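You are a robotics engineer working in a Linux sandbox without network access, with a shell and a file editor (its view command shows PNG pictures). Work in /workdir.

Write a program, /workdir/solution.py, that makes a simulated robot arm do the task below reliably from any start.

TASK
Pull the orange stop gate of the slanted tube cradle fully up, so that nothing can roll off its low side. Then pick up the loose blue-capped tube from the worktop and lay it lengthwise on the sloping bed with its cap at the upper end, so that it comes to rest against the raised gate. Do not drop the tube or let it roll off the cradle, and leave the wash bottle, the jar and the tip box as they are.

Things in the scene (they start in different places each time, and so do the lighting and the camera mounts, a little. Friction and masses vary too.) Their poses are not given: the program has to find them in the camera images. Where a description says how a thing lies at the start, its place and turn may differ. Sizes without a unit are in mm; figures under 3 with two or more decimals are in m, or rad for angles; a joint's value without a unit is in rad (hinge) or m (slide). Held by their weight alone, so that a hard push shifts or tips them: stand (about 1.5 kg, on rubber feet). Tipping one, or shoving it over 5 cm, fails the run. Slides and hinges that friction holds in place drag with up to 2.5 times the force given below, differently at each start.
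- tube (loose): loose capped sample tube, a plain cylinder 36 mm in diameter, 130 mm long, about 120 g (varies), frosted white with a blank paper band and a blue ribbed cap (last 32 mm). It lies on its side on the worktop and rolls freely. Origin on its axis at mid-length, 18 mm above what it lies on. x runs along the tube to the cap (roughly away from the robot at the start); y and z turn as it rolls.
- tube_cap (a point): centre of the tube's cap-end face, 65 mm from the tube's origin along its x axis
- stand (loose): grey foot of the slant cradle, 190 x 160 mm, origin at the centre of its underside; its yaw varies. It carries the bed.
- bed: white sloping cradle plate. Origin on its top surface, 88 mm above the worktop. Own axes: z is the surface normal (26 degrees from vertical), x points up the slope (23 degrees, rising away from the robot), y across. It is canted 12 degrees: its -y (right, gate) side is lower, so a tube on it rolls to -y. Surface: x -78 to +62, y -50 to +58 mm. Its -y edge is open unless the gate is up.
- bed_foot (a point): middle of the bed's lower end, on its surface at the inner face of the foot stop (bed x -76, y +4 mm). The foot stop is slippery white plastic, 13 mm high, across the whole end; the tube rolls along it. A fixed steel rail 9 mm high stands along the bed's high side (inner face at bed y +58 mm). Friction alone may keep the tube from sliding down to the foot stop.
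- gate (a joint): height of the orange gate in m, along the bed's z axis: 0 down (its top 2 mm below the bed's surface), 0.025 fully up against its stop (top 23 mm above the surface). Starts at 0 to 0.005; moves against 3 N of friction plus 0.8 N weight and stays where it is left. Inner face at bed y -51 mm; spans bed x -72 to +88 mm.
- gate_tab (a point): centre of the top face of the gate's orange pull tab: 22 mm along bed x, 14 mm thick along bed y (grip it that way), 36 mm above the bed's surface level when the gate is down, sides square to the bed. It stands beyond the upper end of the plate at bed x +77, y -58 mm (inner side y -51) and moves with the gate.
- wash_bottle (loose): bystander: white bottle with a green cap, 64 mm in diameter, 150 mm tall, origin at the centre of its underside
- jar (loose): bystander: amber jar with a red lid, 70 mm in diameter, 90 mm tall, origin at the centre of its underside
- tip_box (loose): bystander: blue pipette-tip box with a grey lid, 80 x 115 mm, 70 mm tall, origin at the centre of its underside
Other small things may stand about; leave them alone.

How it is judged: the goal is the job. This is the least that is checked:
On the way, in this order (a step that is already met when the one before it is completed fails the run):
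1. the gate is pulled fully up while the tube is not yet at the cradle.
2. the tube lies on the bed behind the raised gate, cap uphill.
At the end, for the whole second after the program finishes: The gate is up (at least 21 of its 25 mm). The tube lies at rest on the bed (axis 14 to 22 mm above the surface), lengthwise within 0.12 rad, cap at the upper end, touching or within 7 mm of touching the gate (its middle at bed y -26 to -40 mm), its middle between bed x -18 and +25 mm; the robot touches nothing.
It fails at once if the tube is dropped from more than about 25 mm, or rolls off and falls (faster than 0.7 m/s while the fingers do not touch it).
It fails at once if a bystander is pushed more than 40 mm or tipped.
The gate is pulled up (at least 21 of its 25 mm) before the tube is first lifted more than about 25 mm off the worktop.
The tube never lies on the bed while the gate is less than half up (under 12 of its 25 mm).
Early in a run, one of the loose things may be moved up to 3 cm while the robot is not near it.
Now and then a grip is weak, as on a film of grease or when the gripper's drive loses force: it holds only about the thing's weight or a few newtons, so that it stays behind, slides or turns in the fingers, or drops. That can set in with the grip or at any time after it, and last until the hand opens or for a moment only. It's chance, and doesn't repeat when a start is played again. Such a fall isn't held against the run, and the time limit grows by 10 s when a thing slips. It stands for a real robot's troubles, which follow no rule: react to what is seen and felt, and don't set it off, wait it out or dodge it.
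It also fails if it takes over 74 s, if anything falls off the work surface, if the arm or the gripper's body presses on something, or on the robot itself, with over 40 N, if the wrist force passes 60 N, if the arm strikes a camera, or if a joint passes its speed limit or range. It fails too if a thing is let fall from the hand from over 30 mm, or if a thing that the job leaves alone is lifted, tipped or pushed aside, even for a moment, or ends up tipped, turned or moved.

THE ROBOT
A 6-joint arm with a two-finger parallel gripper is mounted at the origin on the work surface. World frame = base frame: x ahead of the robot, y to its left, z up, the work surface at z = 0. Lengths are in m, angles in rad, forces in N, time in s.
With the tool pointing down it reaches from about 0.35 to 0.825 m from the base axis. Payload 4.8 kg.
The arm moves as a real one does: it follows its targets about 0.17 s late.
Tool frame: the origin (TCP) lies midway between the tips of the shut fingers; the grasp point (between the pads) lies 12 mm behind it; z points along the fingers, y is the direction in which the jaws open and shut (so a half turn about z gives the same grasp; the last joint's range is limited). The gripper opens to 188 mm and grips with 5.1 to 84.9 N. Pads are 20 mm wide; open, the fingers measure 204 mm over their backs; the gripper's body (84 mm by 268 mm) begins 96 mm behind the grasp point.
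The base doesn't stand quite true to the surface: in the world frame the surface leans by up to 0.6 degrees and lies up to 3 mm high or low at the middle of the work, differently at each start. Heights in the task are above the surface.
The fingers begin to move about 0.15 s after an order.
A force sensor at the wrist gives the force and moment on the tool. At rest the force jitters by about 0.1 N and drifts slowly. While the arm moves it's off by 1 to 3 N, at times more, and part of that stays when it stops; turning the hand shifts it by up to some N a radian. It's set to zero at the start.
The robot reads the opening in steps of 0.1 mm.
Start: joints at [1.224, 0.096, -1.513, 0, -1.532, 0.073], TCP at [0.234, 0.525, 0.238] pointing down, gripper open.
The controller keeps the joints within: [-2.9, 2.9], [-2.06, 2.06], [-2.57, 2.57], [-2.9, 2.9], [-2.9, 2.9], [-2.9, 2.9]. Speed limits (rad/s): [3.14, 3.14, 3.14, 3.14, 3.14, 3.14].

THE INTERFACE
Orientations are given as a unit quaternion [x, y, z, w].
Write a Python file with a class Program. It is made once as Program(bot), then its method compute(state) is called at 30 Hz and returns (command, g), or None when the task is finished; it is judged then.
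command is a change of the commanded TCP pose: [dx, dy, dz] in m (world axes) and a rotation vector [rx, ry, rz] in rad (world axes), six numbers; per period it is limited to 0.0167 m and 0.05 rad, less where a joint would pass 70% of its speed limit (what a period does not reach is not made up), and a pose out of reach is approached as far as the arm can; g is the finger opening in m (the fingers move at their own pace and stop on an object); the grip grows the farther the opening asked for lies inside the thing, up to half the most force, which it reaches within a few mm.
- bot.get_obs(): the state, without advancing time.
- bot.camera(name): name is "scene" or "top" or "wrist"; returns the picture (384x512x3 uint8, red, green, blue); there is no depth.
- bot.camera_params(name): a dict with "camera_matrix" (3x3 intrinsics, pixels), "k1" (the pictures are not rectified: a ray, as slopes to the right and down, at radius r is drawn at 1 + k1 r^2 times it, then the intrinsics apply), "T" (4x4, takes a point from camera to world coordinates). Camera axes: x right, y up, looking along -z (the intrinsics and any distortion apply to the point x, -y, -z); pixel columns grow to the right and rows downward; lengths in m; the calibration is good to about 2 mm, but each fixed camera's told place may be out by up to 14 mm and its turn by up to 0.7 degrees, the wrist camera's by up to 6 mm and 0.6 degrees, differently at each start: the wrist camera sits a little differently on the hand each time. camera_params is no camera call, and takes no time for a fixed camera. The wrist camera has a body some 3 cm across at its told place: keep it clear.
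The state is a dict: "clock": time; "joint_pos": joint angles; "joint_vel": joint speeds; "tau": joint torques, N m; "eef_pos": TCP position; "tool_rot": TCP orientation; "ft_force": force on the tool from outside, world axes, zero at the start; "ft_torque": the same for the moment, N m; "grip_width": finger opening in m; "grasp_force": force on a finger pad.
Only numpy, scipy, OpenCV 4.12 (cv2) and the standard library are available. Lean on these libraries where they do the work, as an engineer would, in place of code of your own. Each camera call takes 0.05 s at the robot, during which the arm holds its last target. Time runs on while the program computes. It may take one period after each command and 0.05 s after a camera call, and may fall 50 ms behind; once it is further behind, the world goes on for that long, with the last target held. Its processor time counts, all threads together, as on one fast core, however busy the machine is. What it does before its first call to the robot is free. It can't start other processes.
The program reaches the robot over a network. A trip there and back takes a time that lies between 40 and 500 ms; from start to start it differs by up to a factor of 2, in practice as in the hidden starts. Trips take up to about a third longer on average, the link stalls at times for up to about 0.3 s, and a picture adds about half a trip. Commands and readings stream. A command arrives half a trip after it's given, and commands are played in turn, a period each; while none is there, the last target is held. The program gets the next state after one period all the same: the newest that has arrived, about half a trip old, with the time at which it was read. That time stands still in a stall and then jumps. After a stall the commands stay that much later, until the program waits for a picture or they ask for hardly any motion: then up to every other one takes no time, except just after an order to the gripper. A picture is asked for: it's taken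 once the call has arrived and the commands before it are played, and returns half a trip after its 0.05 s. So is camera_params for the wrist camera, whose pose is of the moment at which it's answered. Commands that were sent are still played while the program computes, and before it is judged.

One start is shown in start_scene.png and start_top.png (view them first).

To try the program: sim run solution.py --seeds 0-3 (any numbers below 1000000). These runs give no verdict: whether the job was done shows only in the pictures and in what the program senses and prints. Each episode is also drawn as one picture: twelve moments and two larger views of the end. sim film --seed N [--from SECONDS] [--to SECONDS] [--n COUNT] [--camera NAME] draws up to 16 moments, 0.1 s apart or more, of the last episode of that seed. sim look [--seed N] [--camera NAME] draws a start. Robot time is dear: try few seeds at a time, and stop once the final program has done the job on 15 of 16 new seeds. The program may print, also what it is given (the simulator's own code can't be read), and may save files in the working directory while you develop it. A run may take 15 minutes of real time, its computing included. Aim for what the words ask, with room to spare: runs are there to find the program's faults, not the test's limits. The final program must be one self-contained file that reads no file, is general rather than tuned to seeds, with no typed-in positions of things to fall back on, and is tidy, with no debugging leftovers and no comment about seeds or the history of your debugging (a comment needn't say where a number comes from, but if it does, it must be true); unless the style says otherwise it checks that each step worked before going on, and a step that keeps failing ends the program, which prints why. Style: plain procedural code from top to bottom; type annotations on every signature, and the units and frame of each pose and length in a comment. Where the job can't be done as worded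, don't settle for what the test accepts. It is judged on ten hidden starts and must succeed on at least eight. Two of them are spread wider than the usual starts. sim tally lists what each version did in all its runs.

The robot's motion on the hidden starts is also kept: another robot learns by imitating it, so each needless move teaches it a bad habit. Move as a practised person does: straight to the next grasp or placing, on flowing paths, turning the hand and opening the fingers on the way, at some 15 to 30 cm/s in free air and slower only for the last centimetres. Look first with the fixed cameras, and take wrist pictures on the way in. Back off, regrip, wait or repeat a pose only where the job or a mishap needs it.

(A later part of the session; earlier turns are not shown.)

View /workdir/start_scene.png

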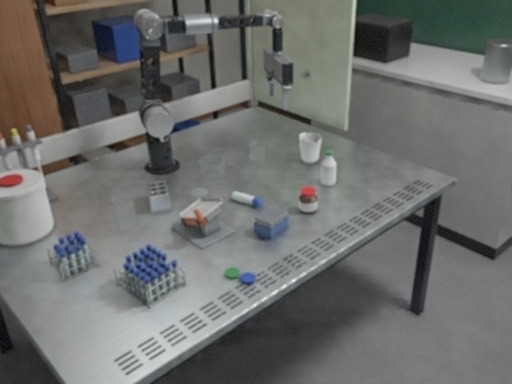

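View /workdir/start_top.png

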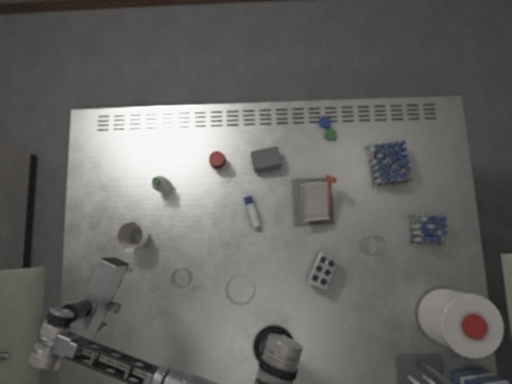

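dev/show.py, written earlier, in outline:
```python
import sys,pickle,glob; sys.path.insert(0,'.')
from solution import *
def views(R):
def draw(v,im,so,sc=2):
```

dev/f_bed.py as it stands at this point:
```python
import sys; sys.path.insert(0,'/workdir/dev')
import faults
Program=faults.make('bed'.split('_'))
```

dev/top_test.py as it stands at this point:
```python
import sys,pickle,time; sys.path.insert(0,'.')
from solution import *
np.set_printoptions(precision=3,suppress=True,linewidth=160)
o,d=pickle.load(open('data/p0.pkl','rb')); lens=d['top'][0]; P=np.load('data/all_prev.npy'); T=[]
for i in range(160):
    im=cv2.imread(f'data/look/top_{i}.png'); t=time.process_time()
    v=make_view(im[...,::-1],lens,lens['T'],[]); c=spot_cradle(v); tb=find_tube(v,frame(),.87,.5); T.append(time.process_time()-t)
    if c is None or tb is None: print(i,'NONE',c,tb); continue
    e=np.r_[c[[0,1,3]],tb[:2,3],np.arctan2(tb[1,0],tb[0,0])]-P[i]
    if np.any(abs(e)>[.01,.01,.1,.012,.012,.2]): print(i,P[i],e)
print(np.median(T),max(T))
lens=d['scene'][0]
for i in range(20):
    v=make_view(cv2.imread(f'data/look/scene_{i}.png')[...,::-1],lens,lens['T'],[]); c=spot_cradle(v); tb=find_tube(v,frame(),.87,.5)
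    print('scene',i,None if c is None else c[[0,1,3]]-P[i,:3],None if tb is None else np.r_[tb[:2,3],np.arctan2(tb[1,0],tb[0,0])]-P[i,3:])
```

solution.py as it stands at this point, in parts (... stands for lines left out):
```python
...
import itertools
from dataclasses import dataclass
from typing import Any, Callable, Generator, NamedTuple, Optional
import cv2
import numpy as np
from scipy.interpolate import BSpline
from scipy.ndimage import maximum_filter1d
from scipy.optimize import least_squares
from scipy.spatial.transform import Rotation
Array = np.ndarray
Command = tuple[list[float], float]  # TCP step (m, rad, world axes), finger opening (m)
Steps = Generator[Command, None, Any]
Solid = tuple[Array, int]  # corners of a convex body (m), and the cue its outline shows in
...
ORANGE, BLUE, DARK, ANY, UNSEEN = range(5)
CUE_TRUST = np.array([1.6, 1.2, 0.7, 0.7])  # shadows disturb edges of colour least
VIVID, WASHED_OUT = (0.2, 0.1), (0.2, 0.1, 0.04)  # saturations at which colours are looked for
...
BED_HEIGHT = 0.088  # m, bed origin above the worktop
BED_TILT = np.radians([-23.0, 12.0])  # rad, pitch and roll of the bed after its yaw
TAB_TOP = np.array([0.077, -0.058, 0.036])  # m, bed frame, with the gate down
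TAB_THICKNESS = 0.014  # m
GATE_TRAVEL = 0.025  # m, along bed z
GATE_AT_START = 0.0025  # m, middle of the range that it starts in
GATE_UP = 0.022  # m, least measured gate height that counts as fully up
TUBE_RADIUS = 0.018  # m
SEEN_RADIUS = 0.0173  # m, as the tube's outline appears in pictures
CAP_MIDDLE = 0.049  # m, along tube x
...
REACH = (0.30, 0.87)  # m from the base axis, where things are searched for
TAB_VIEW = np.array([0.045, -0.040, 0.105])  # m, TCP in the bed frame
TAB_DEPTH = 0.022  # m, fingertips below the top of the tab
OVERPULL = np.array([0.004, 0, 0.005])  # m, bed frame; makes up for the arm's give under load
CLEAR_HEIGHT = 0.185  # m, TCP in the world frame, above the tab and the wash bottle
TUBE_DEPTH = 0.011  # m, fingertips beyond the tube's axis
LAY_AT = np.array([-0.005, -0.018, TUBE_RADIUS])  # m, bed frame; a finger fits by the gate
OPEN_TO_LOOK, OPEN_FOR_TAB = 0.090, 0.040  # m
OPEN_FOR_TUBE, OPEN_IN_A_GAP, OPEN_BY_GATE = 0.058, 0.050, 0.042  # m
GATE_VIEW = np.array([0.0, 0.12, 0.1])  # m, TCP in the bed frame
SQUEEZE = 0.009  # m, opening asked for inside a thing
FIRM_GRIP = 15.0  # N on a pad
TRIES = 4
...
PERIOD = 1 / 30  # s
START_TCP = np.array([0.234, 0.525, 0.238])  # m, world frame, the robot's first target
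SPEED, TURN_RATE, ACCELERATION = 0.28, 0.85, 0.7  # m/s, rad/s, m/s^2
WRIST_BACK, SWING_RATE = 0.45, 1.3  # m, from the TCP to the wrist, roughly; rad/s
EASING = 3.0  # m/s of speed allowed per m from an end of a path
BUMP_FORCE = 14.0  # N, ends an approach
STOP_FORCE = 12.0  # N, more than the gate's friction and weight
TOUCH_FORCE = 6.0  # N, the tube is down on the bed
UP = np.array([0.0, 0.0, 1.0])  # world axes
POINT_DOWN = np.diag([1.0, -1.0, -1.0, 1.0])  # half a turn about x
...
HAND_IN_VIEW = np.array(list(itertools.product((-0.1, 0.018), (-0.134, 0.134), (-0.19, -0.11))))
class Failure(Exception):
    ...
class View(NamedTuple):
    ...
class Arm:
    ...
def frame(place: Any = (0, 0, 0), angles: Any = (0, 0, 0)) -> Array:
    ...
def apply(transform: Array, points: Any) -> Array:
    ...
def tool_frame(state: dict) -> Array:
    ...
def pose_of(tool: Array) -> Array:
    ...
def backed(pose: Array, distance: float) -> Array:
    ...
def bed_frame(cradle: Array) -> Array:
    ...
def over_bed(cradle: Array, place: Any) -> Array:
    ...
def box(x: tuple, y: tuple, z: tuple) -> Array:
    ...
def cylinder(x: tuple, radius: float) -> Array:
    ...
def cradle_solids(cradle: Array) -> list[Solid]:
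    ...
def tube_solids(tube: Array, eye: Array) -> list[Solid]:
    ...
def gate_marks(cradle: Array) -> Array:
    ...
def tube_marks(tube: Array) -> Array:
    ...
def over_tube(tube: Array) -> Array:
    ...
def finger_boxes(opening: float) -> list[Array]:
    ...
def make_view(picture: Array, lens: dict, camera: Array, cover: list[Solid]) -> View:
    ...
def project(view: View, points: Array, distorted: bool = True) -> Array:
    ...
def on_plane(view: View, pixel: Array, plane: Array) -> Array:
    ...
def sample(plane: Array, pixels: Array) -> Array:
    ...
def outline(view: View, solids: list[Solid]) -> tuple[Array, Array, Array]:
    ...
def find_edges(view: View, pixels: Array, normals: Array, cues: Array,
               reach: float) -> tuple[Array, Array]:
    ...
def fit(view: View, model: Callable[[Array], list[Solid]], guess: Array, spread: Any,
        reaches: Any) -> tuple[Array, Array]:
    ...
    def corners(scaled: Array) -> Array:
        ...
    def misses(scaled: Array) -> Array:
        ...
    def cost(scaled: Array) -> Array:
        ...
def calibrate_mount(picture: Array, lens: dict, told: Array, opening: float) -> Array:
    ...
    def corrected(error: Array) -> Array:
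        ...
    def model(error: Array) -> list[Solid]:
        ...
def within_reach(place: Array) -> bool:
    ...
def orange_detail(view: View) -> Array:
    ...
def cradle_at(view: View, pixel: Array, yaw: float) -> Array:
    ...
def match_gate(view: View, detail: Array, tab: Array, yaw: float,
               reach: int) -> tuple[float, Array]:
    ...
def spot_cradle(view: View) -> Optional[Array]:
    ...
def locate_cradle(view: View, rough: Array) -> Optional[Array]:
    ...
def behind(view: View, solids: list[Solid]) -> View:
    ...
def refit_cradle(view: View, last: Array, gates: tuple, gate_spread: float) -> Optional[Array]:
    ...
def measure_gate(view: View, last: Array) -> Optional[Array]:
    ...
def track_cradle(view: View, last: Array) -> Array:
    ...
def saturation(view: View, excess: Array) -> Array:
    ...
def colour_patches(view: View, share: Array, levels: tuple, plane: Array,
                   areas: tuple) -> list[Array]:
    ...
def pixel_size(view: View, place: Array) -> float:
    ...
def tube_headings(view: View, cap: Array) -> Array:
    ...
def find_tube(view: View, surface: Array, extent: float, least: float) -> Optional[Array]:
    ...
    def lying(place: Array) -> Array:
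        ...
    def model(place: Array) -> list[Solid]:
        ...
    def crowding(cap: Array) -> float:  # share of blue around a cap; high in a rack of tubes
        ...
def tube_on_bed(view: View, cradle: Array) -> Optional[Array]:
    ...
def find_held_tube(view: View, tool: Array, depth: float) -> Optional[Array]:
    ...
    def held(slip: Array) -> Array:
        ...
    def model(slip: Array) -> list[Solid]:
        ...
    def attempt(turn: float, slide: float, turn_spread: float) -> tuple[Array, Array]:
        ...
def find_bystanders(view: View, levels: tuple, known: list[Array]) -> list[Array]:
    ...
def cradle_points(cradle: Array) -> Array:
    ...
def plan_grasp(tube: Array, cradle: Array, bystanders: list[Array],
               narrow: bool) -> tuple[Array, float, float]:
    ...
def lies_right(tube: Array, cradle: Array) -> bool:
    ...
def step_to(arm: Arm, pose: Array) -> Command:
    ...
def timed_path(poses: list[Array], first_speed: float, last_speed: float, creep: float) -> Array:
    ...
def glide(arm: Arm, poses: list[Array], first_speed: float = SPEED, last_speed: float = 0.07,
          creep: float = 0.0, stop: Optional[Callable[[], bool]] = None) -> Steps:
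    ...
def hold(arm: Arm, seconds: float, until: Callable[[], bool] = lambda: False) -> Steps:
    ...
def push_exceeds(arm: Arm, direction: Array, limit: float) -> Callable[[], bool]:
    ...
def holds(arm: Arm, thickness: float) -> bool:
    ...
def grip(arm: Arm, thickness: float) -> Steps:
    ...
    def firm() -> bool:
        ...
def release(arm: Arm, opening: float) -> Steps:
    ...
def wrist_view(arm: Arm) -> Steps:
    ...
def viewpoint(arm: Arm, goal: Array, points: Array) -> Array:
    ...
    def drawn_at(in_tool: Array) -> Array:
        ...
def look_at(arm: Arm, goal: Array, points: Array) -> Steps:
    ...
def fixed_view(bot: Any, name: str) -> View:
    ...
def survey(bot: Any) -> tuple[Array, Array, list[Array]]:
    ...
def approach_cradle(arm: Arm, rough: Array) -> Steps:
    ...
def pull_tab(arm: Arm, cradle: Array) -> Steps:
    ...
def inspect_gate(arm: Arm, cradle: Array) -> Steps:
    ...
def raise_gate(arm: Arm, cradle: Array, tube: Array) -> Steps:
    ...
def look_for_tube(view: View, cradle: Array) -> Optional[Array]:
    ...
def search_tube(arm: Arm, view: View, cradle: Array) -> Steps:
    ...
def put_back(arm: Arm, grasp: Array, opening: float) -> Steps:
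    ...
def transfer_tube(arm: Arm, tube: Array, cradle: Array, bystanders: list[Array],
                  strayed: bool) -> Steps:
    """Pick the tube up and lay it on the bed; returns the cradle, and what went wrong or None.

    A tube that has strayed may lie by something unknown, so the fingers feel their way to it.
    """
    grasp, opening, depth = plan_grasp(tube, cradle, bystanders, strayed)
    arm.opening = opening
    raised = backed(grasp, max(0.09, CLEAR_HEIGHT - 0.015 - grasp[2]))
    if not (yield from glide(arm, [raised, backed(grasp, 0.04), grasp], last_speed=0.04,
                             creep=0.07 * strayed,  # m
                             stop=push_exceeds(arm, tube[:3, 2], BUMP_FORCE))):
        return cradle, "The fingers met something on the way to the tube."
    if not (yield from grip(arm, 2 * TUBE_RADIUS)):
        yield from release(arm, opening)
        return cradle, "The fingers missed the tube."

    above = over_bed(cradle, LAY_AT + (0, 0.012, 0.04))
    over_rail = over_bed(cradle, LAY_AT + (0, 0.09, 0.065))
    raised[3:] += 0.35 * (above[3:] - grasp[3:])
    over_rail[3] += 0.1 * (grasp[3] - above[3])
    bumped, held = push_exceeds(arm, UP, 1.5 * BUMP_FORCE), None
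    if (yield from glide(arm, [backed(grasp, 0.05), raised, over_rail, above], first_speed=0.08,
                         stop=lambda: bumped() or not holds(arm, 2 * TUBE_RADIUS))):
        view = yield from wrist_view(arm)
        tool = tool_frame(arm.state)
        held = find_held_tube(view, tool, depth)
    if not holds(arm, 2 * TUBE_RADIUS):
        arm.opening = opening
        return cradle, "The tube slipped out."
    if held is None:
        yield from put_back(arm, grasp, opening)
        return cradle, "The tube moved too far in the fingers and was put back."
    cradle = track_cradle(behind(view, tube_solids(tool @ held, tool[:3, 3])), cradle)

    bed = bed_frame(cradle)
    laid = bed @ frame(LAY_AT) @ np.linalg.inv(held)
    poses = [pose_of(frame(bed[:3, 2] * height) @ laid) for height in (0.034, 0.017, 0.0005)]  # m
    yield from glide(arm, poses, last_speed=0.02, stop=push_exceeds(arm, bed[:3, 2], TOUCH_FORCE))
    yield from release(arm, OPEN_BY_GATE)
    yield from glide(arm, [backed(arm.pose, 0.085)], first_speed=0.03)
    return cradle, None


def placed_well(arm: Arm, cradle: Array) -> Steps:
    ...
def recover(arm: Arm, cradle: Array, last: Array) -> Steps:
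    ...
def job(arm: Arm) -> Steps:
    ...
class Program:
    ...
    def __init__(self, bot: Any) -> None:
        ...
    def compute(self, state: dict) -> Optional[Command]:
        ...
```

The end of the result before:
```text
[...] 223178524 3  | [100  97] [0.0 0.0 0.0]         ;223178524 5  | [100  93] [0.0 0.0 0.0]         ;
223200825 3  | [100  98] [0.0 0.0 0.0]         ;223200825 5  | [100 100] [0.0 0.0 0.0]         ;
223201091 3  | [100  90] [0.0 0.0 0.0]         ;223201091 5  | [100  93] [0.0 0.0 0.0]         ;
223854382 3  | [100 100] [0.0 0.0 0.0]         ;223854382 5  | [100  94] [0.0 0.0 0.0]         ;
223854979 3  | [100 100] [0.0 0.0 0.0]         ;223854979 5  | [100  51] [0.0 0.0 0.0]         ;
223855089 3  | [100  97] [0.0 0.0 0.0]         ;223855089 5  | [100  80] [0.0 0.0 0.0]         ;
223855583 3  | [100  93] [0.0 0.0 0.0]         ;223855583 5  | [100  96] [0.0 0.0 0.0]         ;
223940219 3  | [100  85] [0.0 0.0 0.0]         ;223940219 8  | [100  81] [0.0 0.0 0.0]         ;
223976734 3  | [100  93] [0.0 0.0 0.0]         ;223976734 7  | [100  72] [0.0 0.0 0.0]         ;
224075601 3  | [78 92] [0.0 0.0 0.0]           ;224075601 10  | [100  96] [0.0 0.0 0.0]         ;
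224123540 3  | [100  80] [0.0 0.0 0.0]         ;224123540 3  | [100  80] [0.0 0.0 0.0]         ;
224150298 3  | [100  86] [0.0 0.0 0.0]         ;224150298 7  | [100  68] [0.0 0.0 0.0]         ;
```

```bash
cd /workdir && export OMP_NUM_THREADS=1; time sim look --seed 1000 --camera top; ls -t pics | head -2; python3 -c "
import cv2,glob,os
f=max(glob.glob('pics/*'),key=os.path.getmtime); print(f,cv2.imread(f).shape, cv2.imread('data/look/top_0.png').shape)"
```

```text
picture: /workdir/pics/look_214.png
look_214.png
part_13_10.png
pics/look_214.png (384, 512, 3) (384, 512, 3)

real	0m2.543s
user	0m0.027s
sys	0m0.004s
```

```bash
cd /workdir && export OMP_NUM_THREADS=1; for i in $(seq 1000 1079); do f=$(sim look --seed $i --camera top | sed 's/picture: //'); mv $f data/look/new_$i.png; done
cat > dev/top_new.py <<'E'
import sys,pickle,time; sys.path.insert(0,'.'); sys.path.insert(0,'dev')
from show import *
o,d=pickle.load(open('data/p0.pkl','rb')); lens=d['top'][0]; I=[]
for i in range(1000,1080):
    im=cv2.imread(f'data/look/new_{i}.png')[...,::-1]
    v=make_view(im,lens,lens['T'],[]); c=spot_cradle(v); tb=find_tube(v,frame(),.87,.5); b=find_bystanders(v,WASHED_OUT,[])
    if c is None or tb is None: print(i,'NONE',c,tb)
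    big=cv2.convertScaleAbs(im[...,::-1],alpha=110/np.median(im)).copy()
    if tb is not None:
        p=project(v,apply(tb,[(-.1,0,0),(-.075,0,0),(.075,0,0),(.1,0,0)])).round().astype(int).tolist(); cv2.line(big,p[0],p[1],(0,255,0)); cv2.line(big,p[2],p[3],(0,0,255))
    if c is not None: cv2.polylines(big,[cv2.convexHull(project(v,cradle_solids(c)[-1][0]).round().astype(np.int32))],True,(0,255,255))
    for q in b: cv2.circle(big,project(v,q[:24].mean(0))[0].round().astype(int).tolist(),10,(255,0,255))
    big=big[125:295,140:400].copy(); cv2.putText(big,str(i),(2,166),0,.4,(255,255,255)); I.append(big)
for k in (0,1): cv2.imwrite(f'/tmp/n{k}.png',cv2.resize(cv2.vconcat([cv2.hconcat(I[j:j+5]) for j in range(40*k,40*k+40,5)]),None,fx=1.4,fy=1.4))
E
python3 dev/top_new.py
```

View /tmp/n0.png

View /tmp/n1.png

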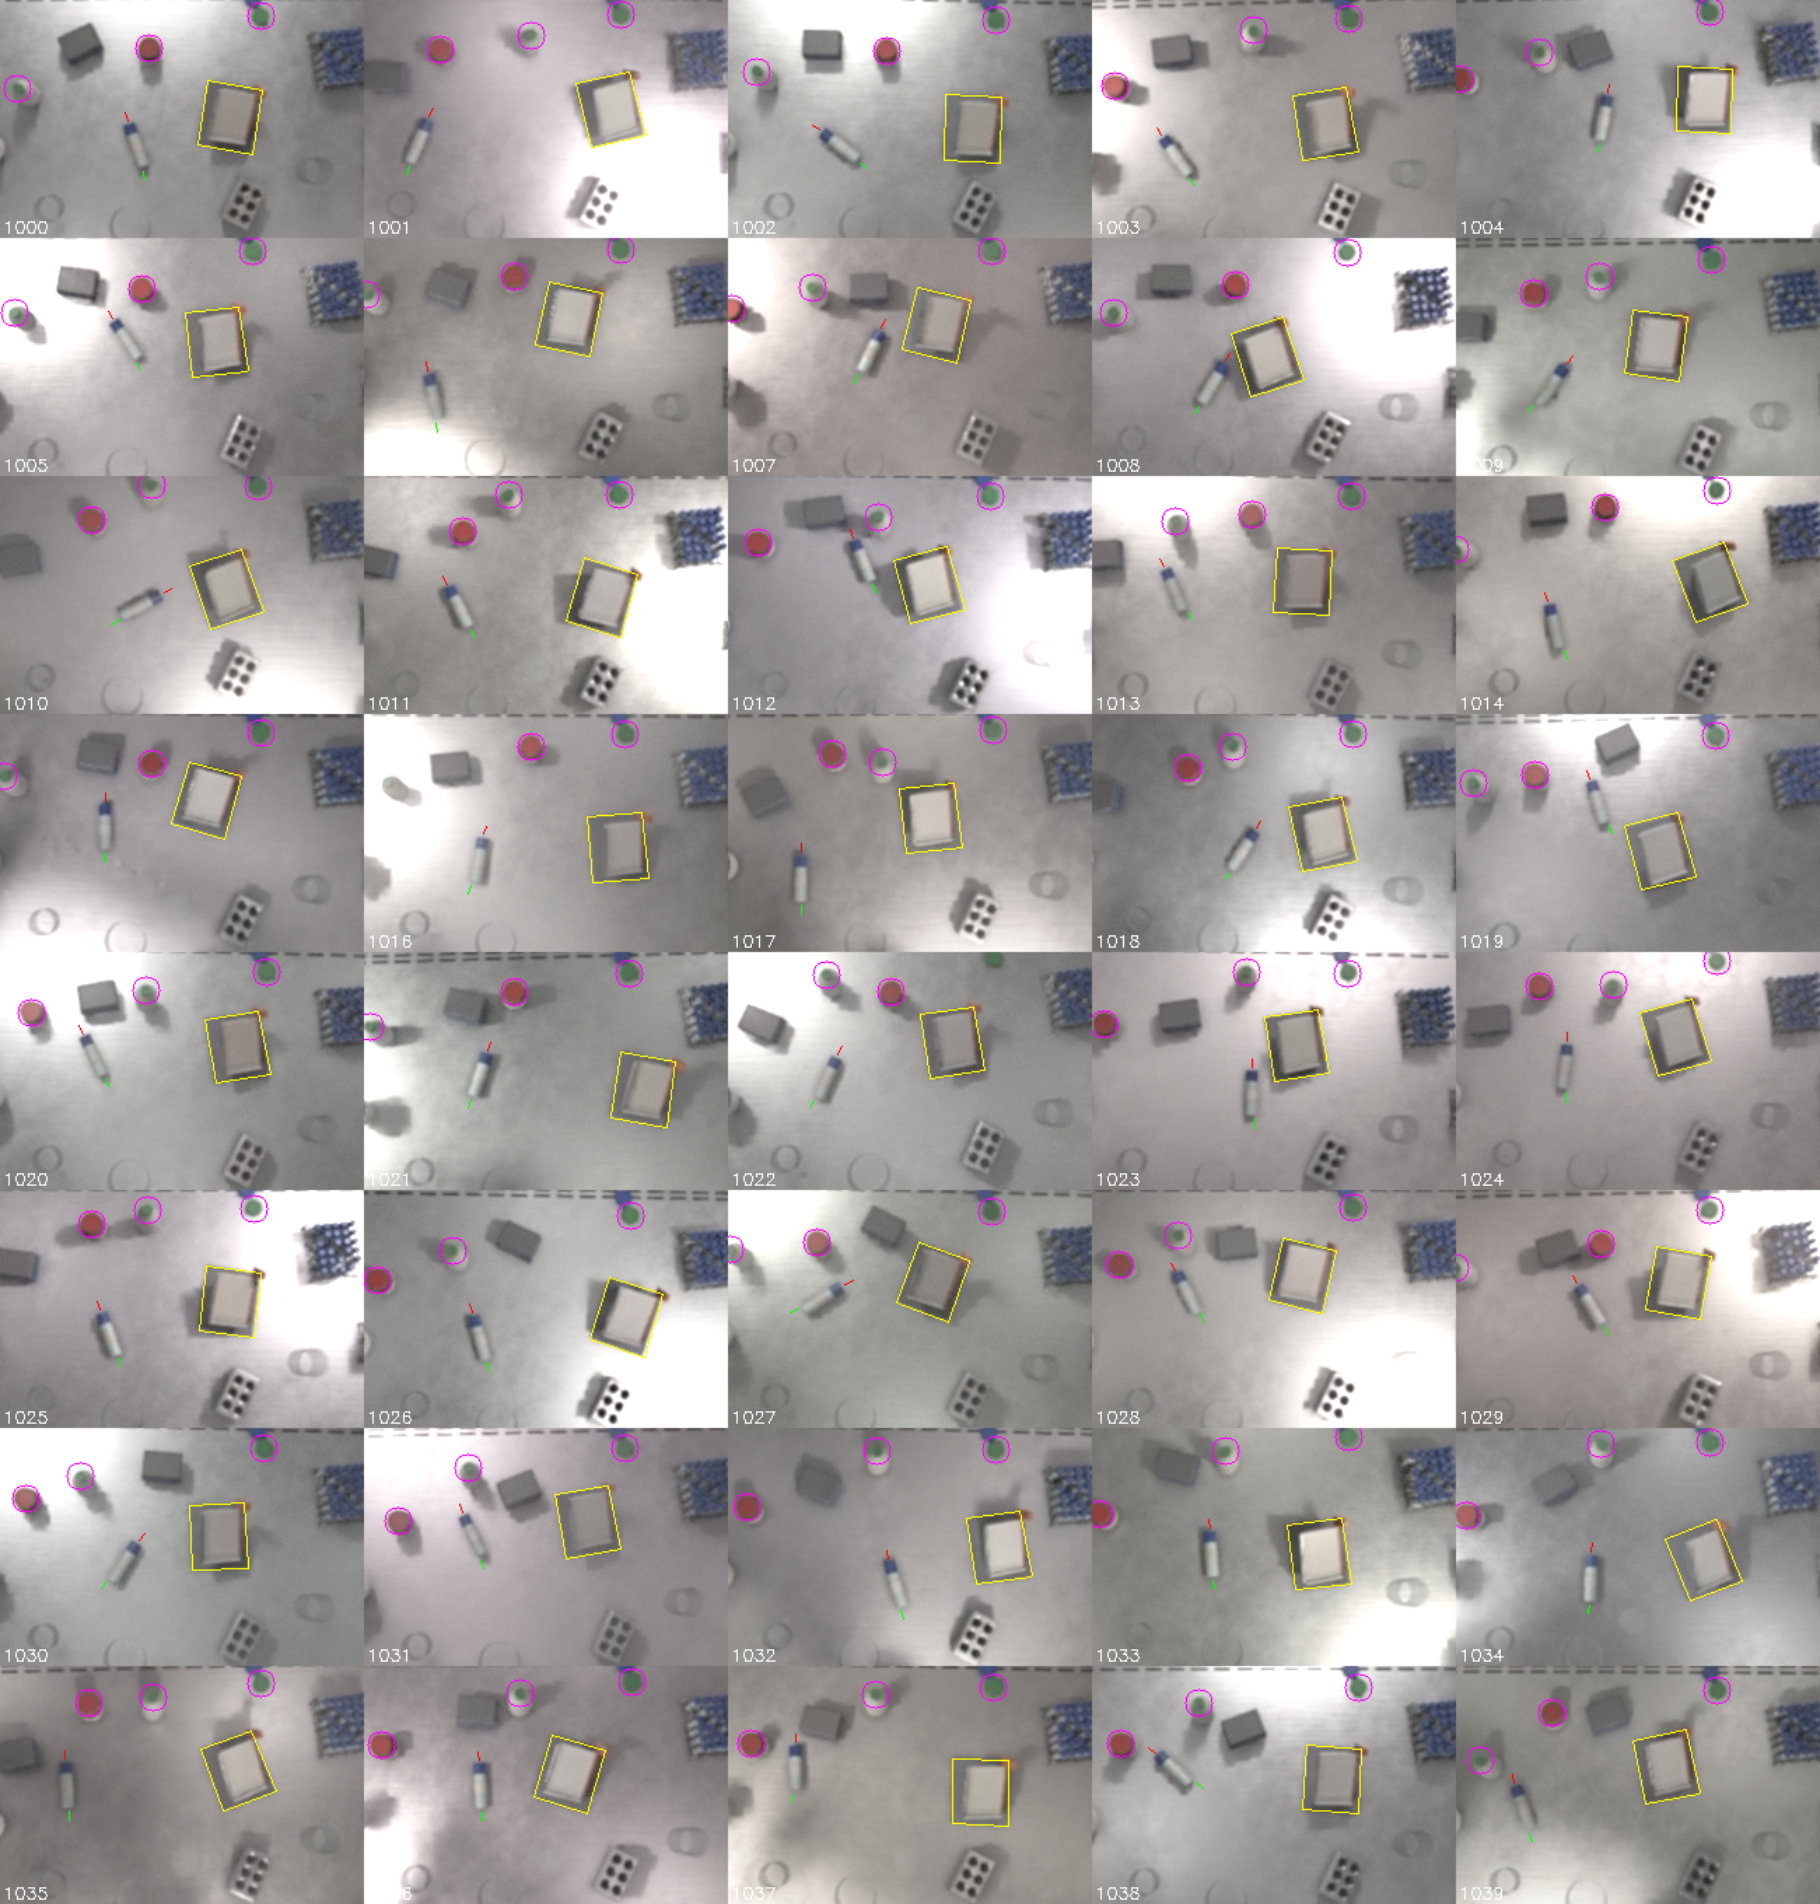

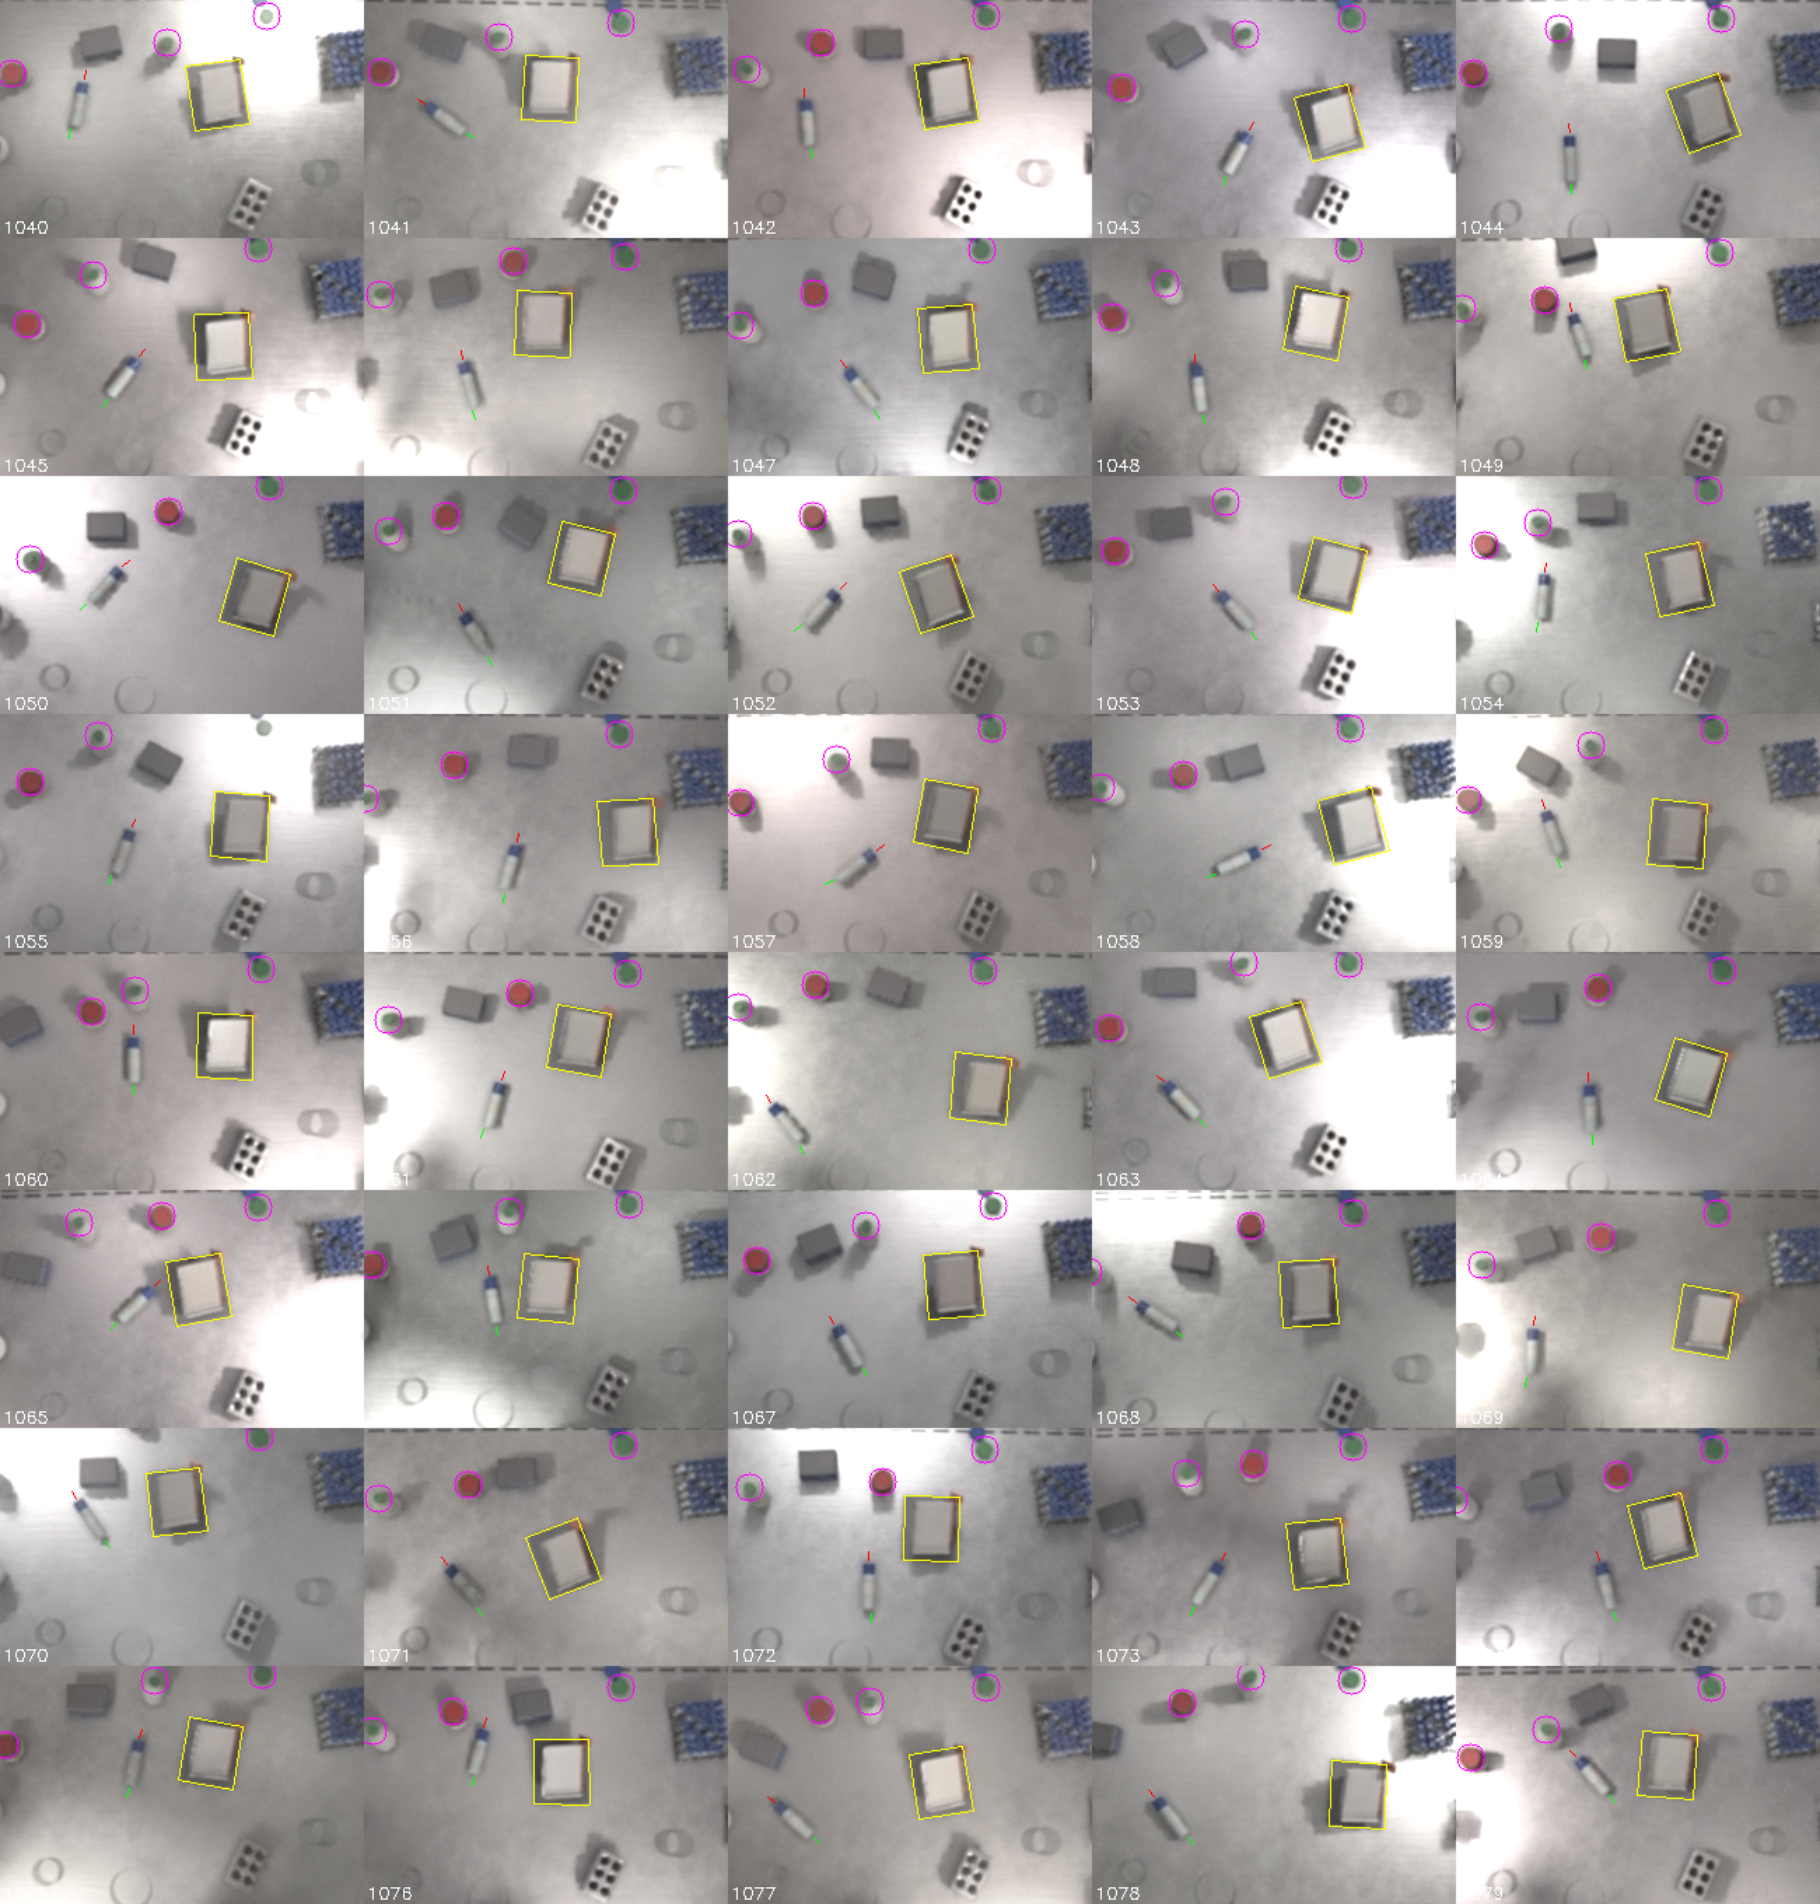

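```bash
cd /workdir && export OMP_NUM_THREADS=1; python3 - <<'E'
s=open('solution.py').read()
def rep(a,b):
    global s
    assert s.count(a)==1,(s.count(a),a)
    s=s.replace(a,b)
rep('''    yield from glide(arm, poses, last_speed=0.02, stop=push_exceeds(arm, bed[:3, 2], TOUCH_FORCE))
''','''    touched = push_exceeds(arm, bed[:3, 2], TOUCH_FORCE)
    yield from glide(arm, poses, last_speed=0.02, stop=lambda: touched() or lost())
''')
rep('''    grasp, opening, depth = plan_grasp(tube, cradle, bystanders, strayed)
''','''    def lost() -> bool:
        return not holds(arm, 2 * TUBE_RADIUS)

    grasp, opening, depth = plan_grasp(tube, cradle, bystanders, strayed)
''')
rep('''stop=lambda: bumped() or not holds(arm, 2 * TUBE_RADIUS))):''','''stop=lambda: bumped() or lost())):''')
rep('''    if not holds(arm, 2 * TUBE_RADIUS):
        arm.opening = opening''','''    if lost():
        arm.opening = opening''')
open('solution.py','w').write(s)
E
awk 'length>100{print FILENAME": "FNR}' solution.py; sim run dev/rec.py --seeds 1012,1065,1017 | cut -c1-180; sim run dev/f_bed.py --seeds 10 | cut -c1-150
```

```text
seed 1012: ran (18.07 s, 0.38 s of it while the program computed)
  peaks (forces smoothed over 0.04 s; joint_speed as a share of its limit): {'wrist_N': 13.56, 'joint_speed': 0.35}
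  printed:
     0.00 spot_cradle [ 0.5866 -0.0849  0.0881  0.2714  0.0025] sup [array([0.59, 0.  , 0.58, 1.  ])] 0.04s
     0.00 find_tube [0.654  0.1108 0.018  0.4263 0.     0.    ] sup [array([0.  , 0.75, 0.  , 1.  ])] 0.03s
     0.00 calibrate_mount [ 0.0868  0.0242 -0.1993  1.5775  0.0032  2.877 ] sup [array([0.  , 0.  , 0.94, 0.  ])] 0.03s
     3.93 locate_cradle [ 0.5848 -0.0948  0.0903  0.2681  0.0025] sup [array([0.96, 0.  , 0.66, 1.  ])] 0.05s
     8.81 measure_gate [ 0.5881 -0.098   0.0889  0.2648  0.0242] sup [array([0.95, 0.  , 0.66, 0.94])] 0.05s
    The gate is 24 mm up.
     8.81 find_tube [0.6319 0.1129 0.0188 0.4186 0.     0.    ] sup [array([0. , 1. , 0. , 0.9])] 0.05s
     8.81 plan_grasp (array([ 0.6327,  0.1111,  0.0119,  0.4186,  0.    , -0.27  ]), 0.05, 0.007219999999999999) sup [] 0.02s
    13.74 find_held_tube [-0.0005  0.     -0.0066  0.     -0.0002  3.1416] sup [array([0.  , 1.  , 0.  , 0.83])] 0.03s
    13.74 track_cradle [ 0.5883 -0.0953  0.0896  0.2591  0.025 ] sup [array([1.  , 0.  , 0.14, 0.98])] 0.06s
    16.54 find_tube [ 0.583  -0.1337  0.094   0.2513 -0.3999  0.2125] sup [array([0.  , 1.  , 0.  , 0.96])] 0.03s
    16.54 track_cradle [ 0.5876 -0.0954  0.09    0.2723  0.025 ] sup [array([0.99, 0.  , 0.31, 0.96])] 0.04s
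       tube in bed [-0.012  -0.0328  0.0166 -0.0193 -0.0026 -0.0051]
    16.54 lies_right True sup [] 0.00s
    The tube lies against the raised gate.
    /workdir/data/run_224630521.pkl
seed 1065: ran (18.86 s, 0.17 s of it while the program computed)
  peaks (forces smoothed over 0.04 s; joint_speed as a share of its limit): {'wrist_N': 13.09, 'joint_speed': 0.47}
  printed:
     0.00 spot_cradle [ 0.5979 -0.0792  0.0881  0.1541  0.0025] sup [array([0.51, 0.  , 0.85, 1.  ])] 0.04s
     0.00 find_tube [ 0.5551  0.1076  0.018  -0.8319  0.      0.    ] sup [array([0.  , 0.88, 0.  , 0.77])] 0.03s
     0.00 calibrate_mount [ 0.0849  0.0165 -0.1981  1.571  -0.0038  2.876 ] sup [array([0.  , 0.  , 0.95, 0.  ])] 0.03s
     3.95 locate_cradle [ 0.5979 -0.077   0.0864  0.1544  0.0025] sup [array([0.93, 0.  , 0.62, 0.97])] 0.05s
     8.83 measure_gate [ 0.5992 -0.0795  0.0851  0.1549  0.0235] sup [array([0.98, 0.  , 0.77, 0.97])] 0.03s
    The gate is 23 mm up.
     8.83 find_tube [ 0.5464  0.0793  0.0158 -0.812   0.      0.    ] sup [array([0.  , 1.  , 0.  , 0.94])] 0.03s
     8.83 plan_grasp (array([ 0.5464,  0.0793,  0.0048, -0.812 ,  0.    ,  0.    ]), 0.058, 0.011) sup [] 0.00s
    14.50 find_held_tube [-0.0002  0.     -0.0106  0.     -0.      3.1416] sup [array([0.  , 1.  , 0.  , 0.99])] 0.02s
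    14.50 track_cradle [ 0.5996 -0.0778  0.0853  0.1607  0.025 ] sup [array([0.88, 0.  , 0.14, 0.93])] 0.04s
    17.29 find_tube [ 0.5903 -0.1157  0.0903  0.1446 -0.3982  0.2157] sup [array([0.  , 1.  , 0.  , 0.98])] 0.04s
    17.29 track_cradle [ 0.5992 -0.0781  0.0856  0.1599  0.025 ] sup [array([0.96, 0.  , 0.38, 0.96])] 0.04s
       tube in bed [-0.0117 -0.0328  0.0172 -0.0144  0.0002  0.0003]
    17.29 lies_right True sup [] 0.00s
    The tube lies against the raised gate.
    /workdir/data/run_224629870.pkl
seed 1017: ran (20.11 s, 0.4 s of it while the program computed)
  peaks (forces smoothed over 0.04 s; joint_speed as a share of its limit): {'wrist_N': 12.14, 'joint_speed': 0.31}
  printed:
     0.00 spot_cradle [ 0.5801 -0.0854  0.0881  0.0975  0.0025] sup [array([0.59, 0.  , 0.76, 1.  ])] 0.04s
     0.00 find_tube [0.4065 0.2907 0.018  0.0208 0.     0.    ] sup [array([0.  , 0.88, 0.  , 0.89])] 0.03s
     0.00 calibrate_mount [ 0.0804  0.0171 -0.2031  1.5729  0.0017  2.874 ] sup [array([0.  , 0.  , 0.98, 0.  ])] 0.04s
     3.93 locate_cradle [ 0.5884 -0.0968  0.0868  0.0839  0.0025] sup [array([0.98, 0.  , 0.63, 1.  ])] 0.06s
     8.89 measure_gate [ 0.5883 -0.0984  0.0871  0.0853  0.0243] sup [array([0.98, 0.  , 0.66, 1.  ])] 0.03s
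    The gate is 24 mm up.
     8.89 find_tube [0.4006 0.3053 0.0174 0.0096 0.     0.    ] sup [array([0.  , 1.  , 0.  , 0.92])] 0.03s
     8.89 plan_grasp (array([0.4006, 0.3053, 0.0064, 0.0096, 0.    , 0.    ]), 0.058, 0.011) sup [] 0.00s
    15.52 find_held_tube [ 0.0013  0.     -0.0111  0.      0.0002  3.1416] sup [array([0.  , 1.  , 0.  , 0.86])] 0.02s
    15.52 track_cradle [ 0.5879 -0.0965  0.0874  0.0907  0.025 ] sup [array([1.  , 0.  , 0.26, 0.39])] 0.03s
    18.48 find_tube [ 0.5755 -0.1333  0.0934  0.0735 -0.398   0.2161] sup [array([0.  , 1.  , 0.  , 0.85])] 0.04s
    18.48 track_cradle [ 0.5869 -0.0968  0.088   0.0958  0.025 ] sup [array([0.98, 0.  , 0.31, 0.44])] 0.04s
       tube in bed [-0.0115 -0.0323  0.0179 -0.0208 -0.001  -0.002 ]
    18.48 lies_right True sup [] 0.00s
    The tube lies against the raised gate.
    /workdir/data/run_224630773.pkl
seed 1012 drawn, picture: /workdir/pics/film_26_1012.png
seed 1017 drawn, picture: /workdir/pics/film_26_1017.png
seed 1065 drawn, picture: /workdir/pics/film_26_1065.png
3 run
seed 10: ran (31.51 s, 0.83 s of it while the program computed)
  peaks (forces smoothed over 0.04 s; joint_speed as a share of its limit): {'wrist_N': 52.86, 'joint_speed': 0.41}
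  printed:
     0.00 spot_cradle [ 0.5153 -0.2716  0.0881 -0.2356  0.0025] sup [array([0.31, 0.  , 0.86, 1.  ])] 0.06s
     0.00 find_tube [ 0.4211  0.231   0.018  -0.0369  0.      0.    ] sup [array([0.  , 0.88, 0.  , 0.68])] 0.03s
     0.00 calibrate_mount [ 0.0879  0.0233 -0.2032  1.5739  0.0035  2.8762] sup [array([0., 0., 1., 0.])] 0.03s
     4.39 locate_cradle [ 0.5068 -0.267   0.0875 -0.2377  0.0025] sup [array([0.96, 0.  , 0.7 , 0.97])] 0.04s
     9.89 measure_gate [ 0.5067 -0.266   0.0878 -0.2284  0.0243] sup [array([1.  , 0.  , 0.87, 1.  ])] 0.03s
    The gate is 24 mm up.
     9.89 find_tube [ 0.4179  0.2336  0.0177 -0.133   0.      0.    ] sup [array([0.  , 0.96, 0.  , 0.52]), array([0.  , 1.  , 0.  , 0.83])] 0.07s
     9.89 plan_grasp (array([ 0.4179,  0.2336,  0.0067, -0.133 ,  0.    ,  0.    ]), 0.058, 0.011) sup [] 0.00s
    >>> injected bed at 15.97
    16.60 find_held_tube None sup [array([0. , 0. , 0. , 0.1]), array([0.  , 0.  , 0.  , 0.15]), array([0.  , 0.  , 0.  , 0.25])] 0.39s
    The tube slipped out.
    18.97 measure_gate [ 0.5064 -0.2663  0.0873 -0.2271  0.0246] sup [array([0.99, 0.  , 0.76, 0.84])] 0.04s
    18.97 find_tube [ 0.3376 -0.2778  0.0174  0.3207  0.      0.    ] sup [array([0.  , 1.  , 0.  , 0.87])] 0.04s
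    19.40 find_tube [ 0.3379 -0.2774  0.0174  0.3195  0.      0.    ] sup [array([0.  , 1.  , 0.  , 0.83])] 0.04s
       tube in bed [-0.1761 -0.0479  0.009   0.5092  0.4496  0.0234]
    19.40 lies_right False sup [] 0.00s
    19.40 plan_grasp (array([ 0.3379, -0.2774,  0.0064,  0.3195,  0.    ,  0.    ]), 0.05, 0.011) sup [] 0.01s
    The fingers met something on the way to the tube.
    22.82 find_tube [ 0.3369 -0.2759  0.0179  0.3186  0.      0.    ] sup [array([0.  , 1.  , 0.  , 0.96])] 0.04s
    23.18 find_tube [ 0.3375 -0.2758  0.018   0.32    0.      0.    ] sup [array([0.  , 1.  , 0.  , 0.96])] 0.04s
       tube in bed [-0.1766 -0.0463  0.0095  0.5098  0.4496  0.0236]
    23.18 lies_right False sup [] 0.00s
    23.18 plan_grasp (array([ 0.3375, -0.2758,  0.007 ,  0.32  ,  0.    ,  0.    ]), 0.05, 0.011) sup [] 0.00s
    The fingers met something on the way to the tube.
    26.12 find_tube [ 0.337  -0.2758  0.0179  0.3223  0.      0.    ] sup [array([0.  , 1.  , 0.  , 0.96])] 0.03s
    26.48 find_tube [ 0.3375 -0.2758  0.0179  0.3195  0.      0.    ] sup [array([0.  , 1.  , 0.  , 0.94])] 0.04s
       tube in bed [-0.1766 -0.0463  0.0095  0.5092  0.4496  0.0234]
    26.48 lies_right False sup [] 0.00s
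    26.48 plan_grasp (array([ 0.3375, -0.2758,  0.0069,  0.3195,  0.    ,  0.    ]), 0.05, 0.011) sup [] 0.00s
    The fingers met something on the way to the tube.
    29.56 find_tube [ 0.3361 -0.2773  0.0179  0.3178  0.      0.    ] sup [array([0.  , 1.  , 0.  , 0.91])] 0.04s
    29.97 find_tube [ 0.3372 -0.2758  0.0179  0.3196  0.      0.    ] sup [array([0.  , 1.  , 0.  , 0.96])] 0.04s
       tube in bed [-0.1769 -0.0464  0.0095  0.5093  0.4496  0.0234]
    29.97 lies_right False sup [] 0.00s
    Stopped: the tube could not be laid against the gate.
    /workdir/data/run_224653684.pkl
seed 10 drawn, picture: /workdir/pics/film_27_10.png
1 run
```

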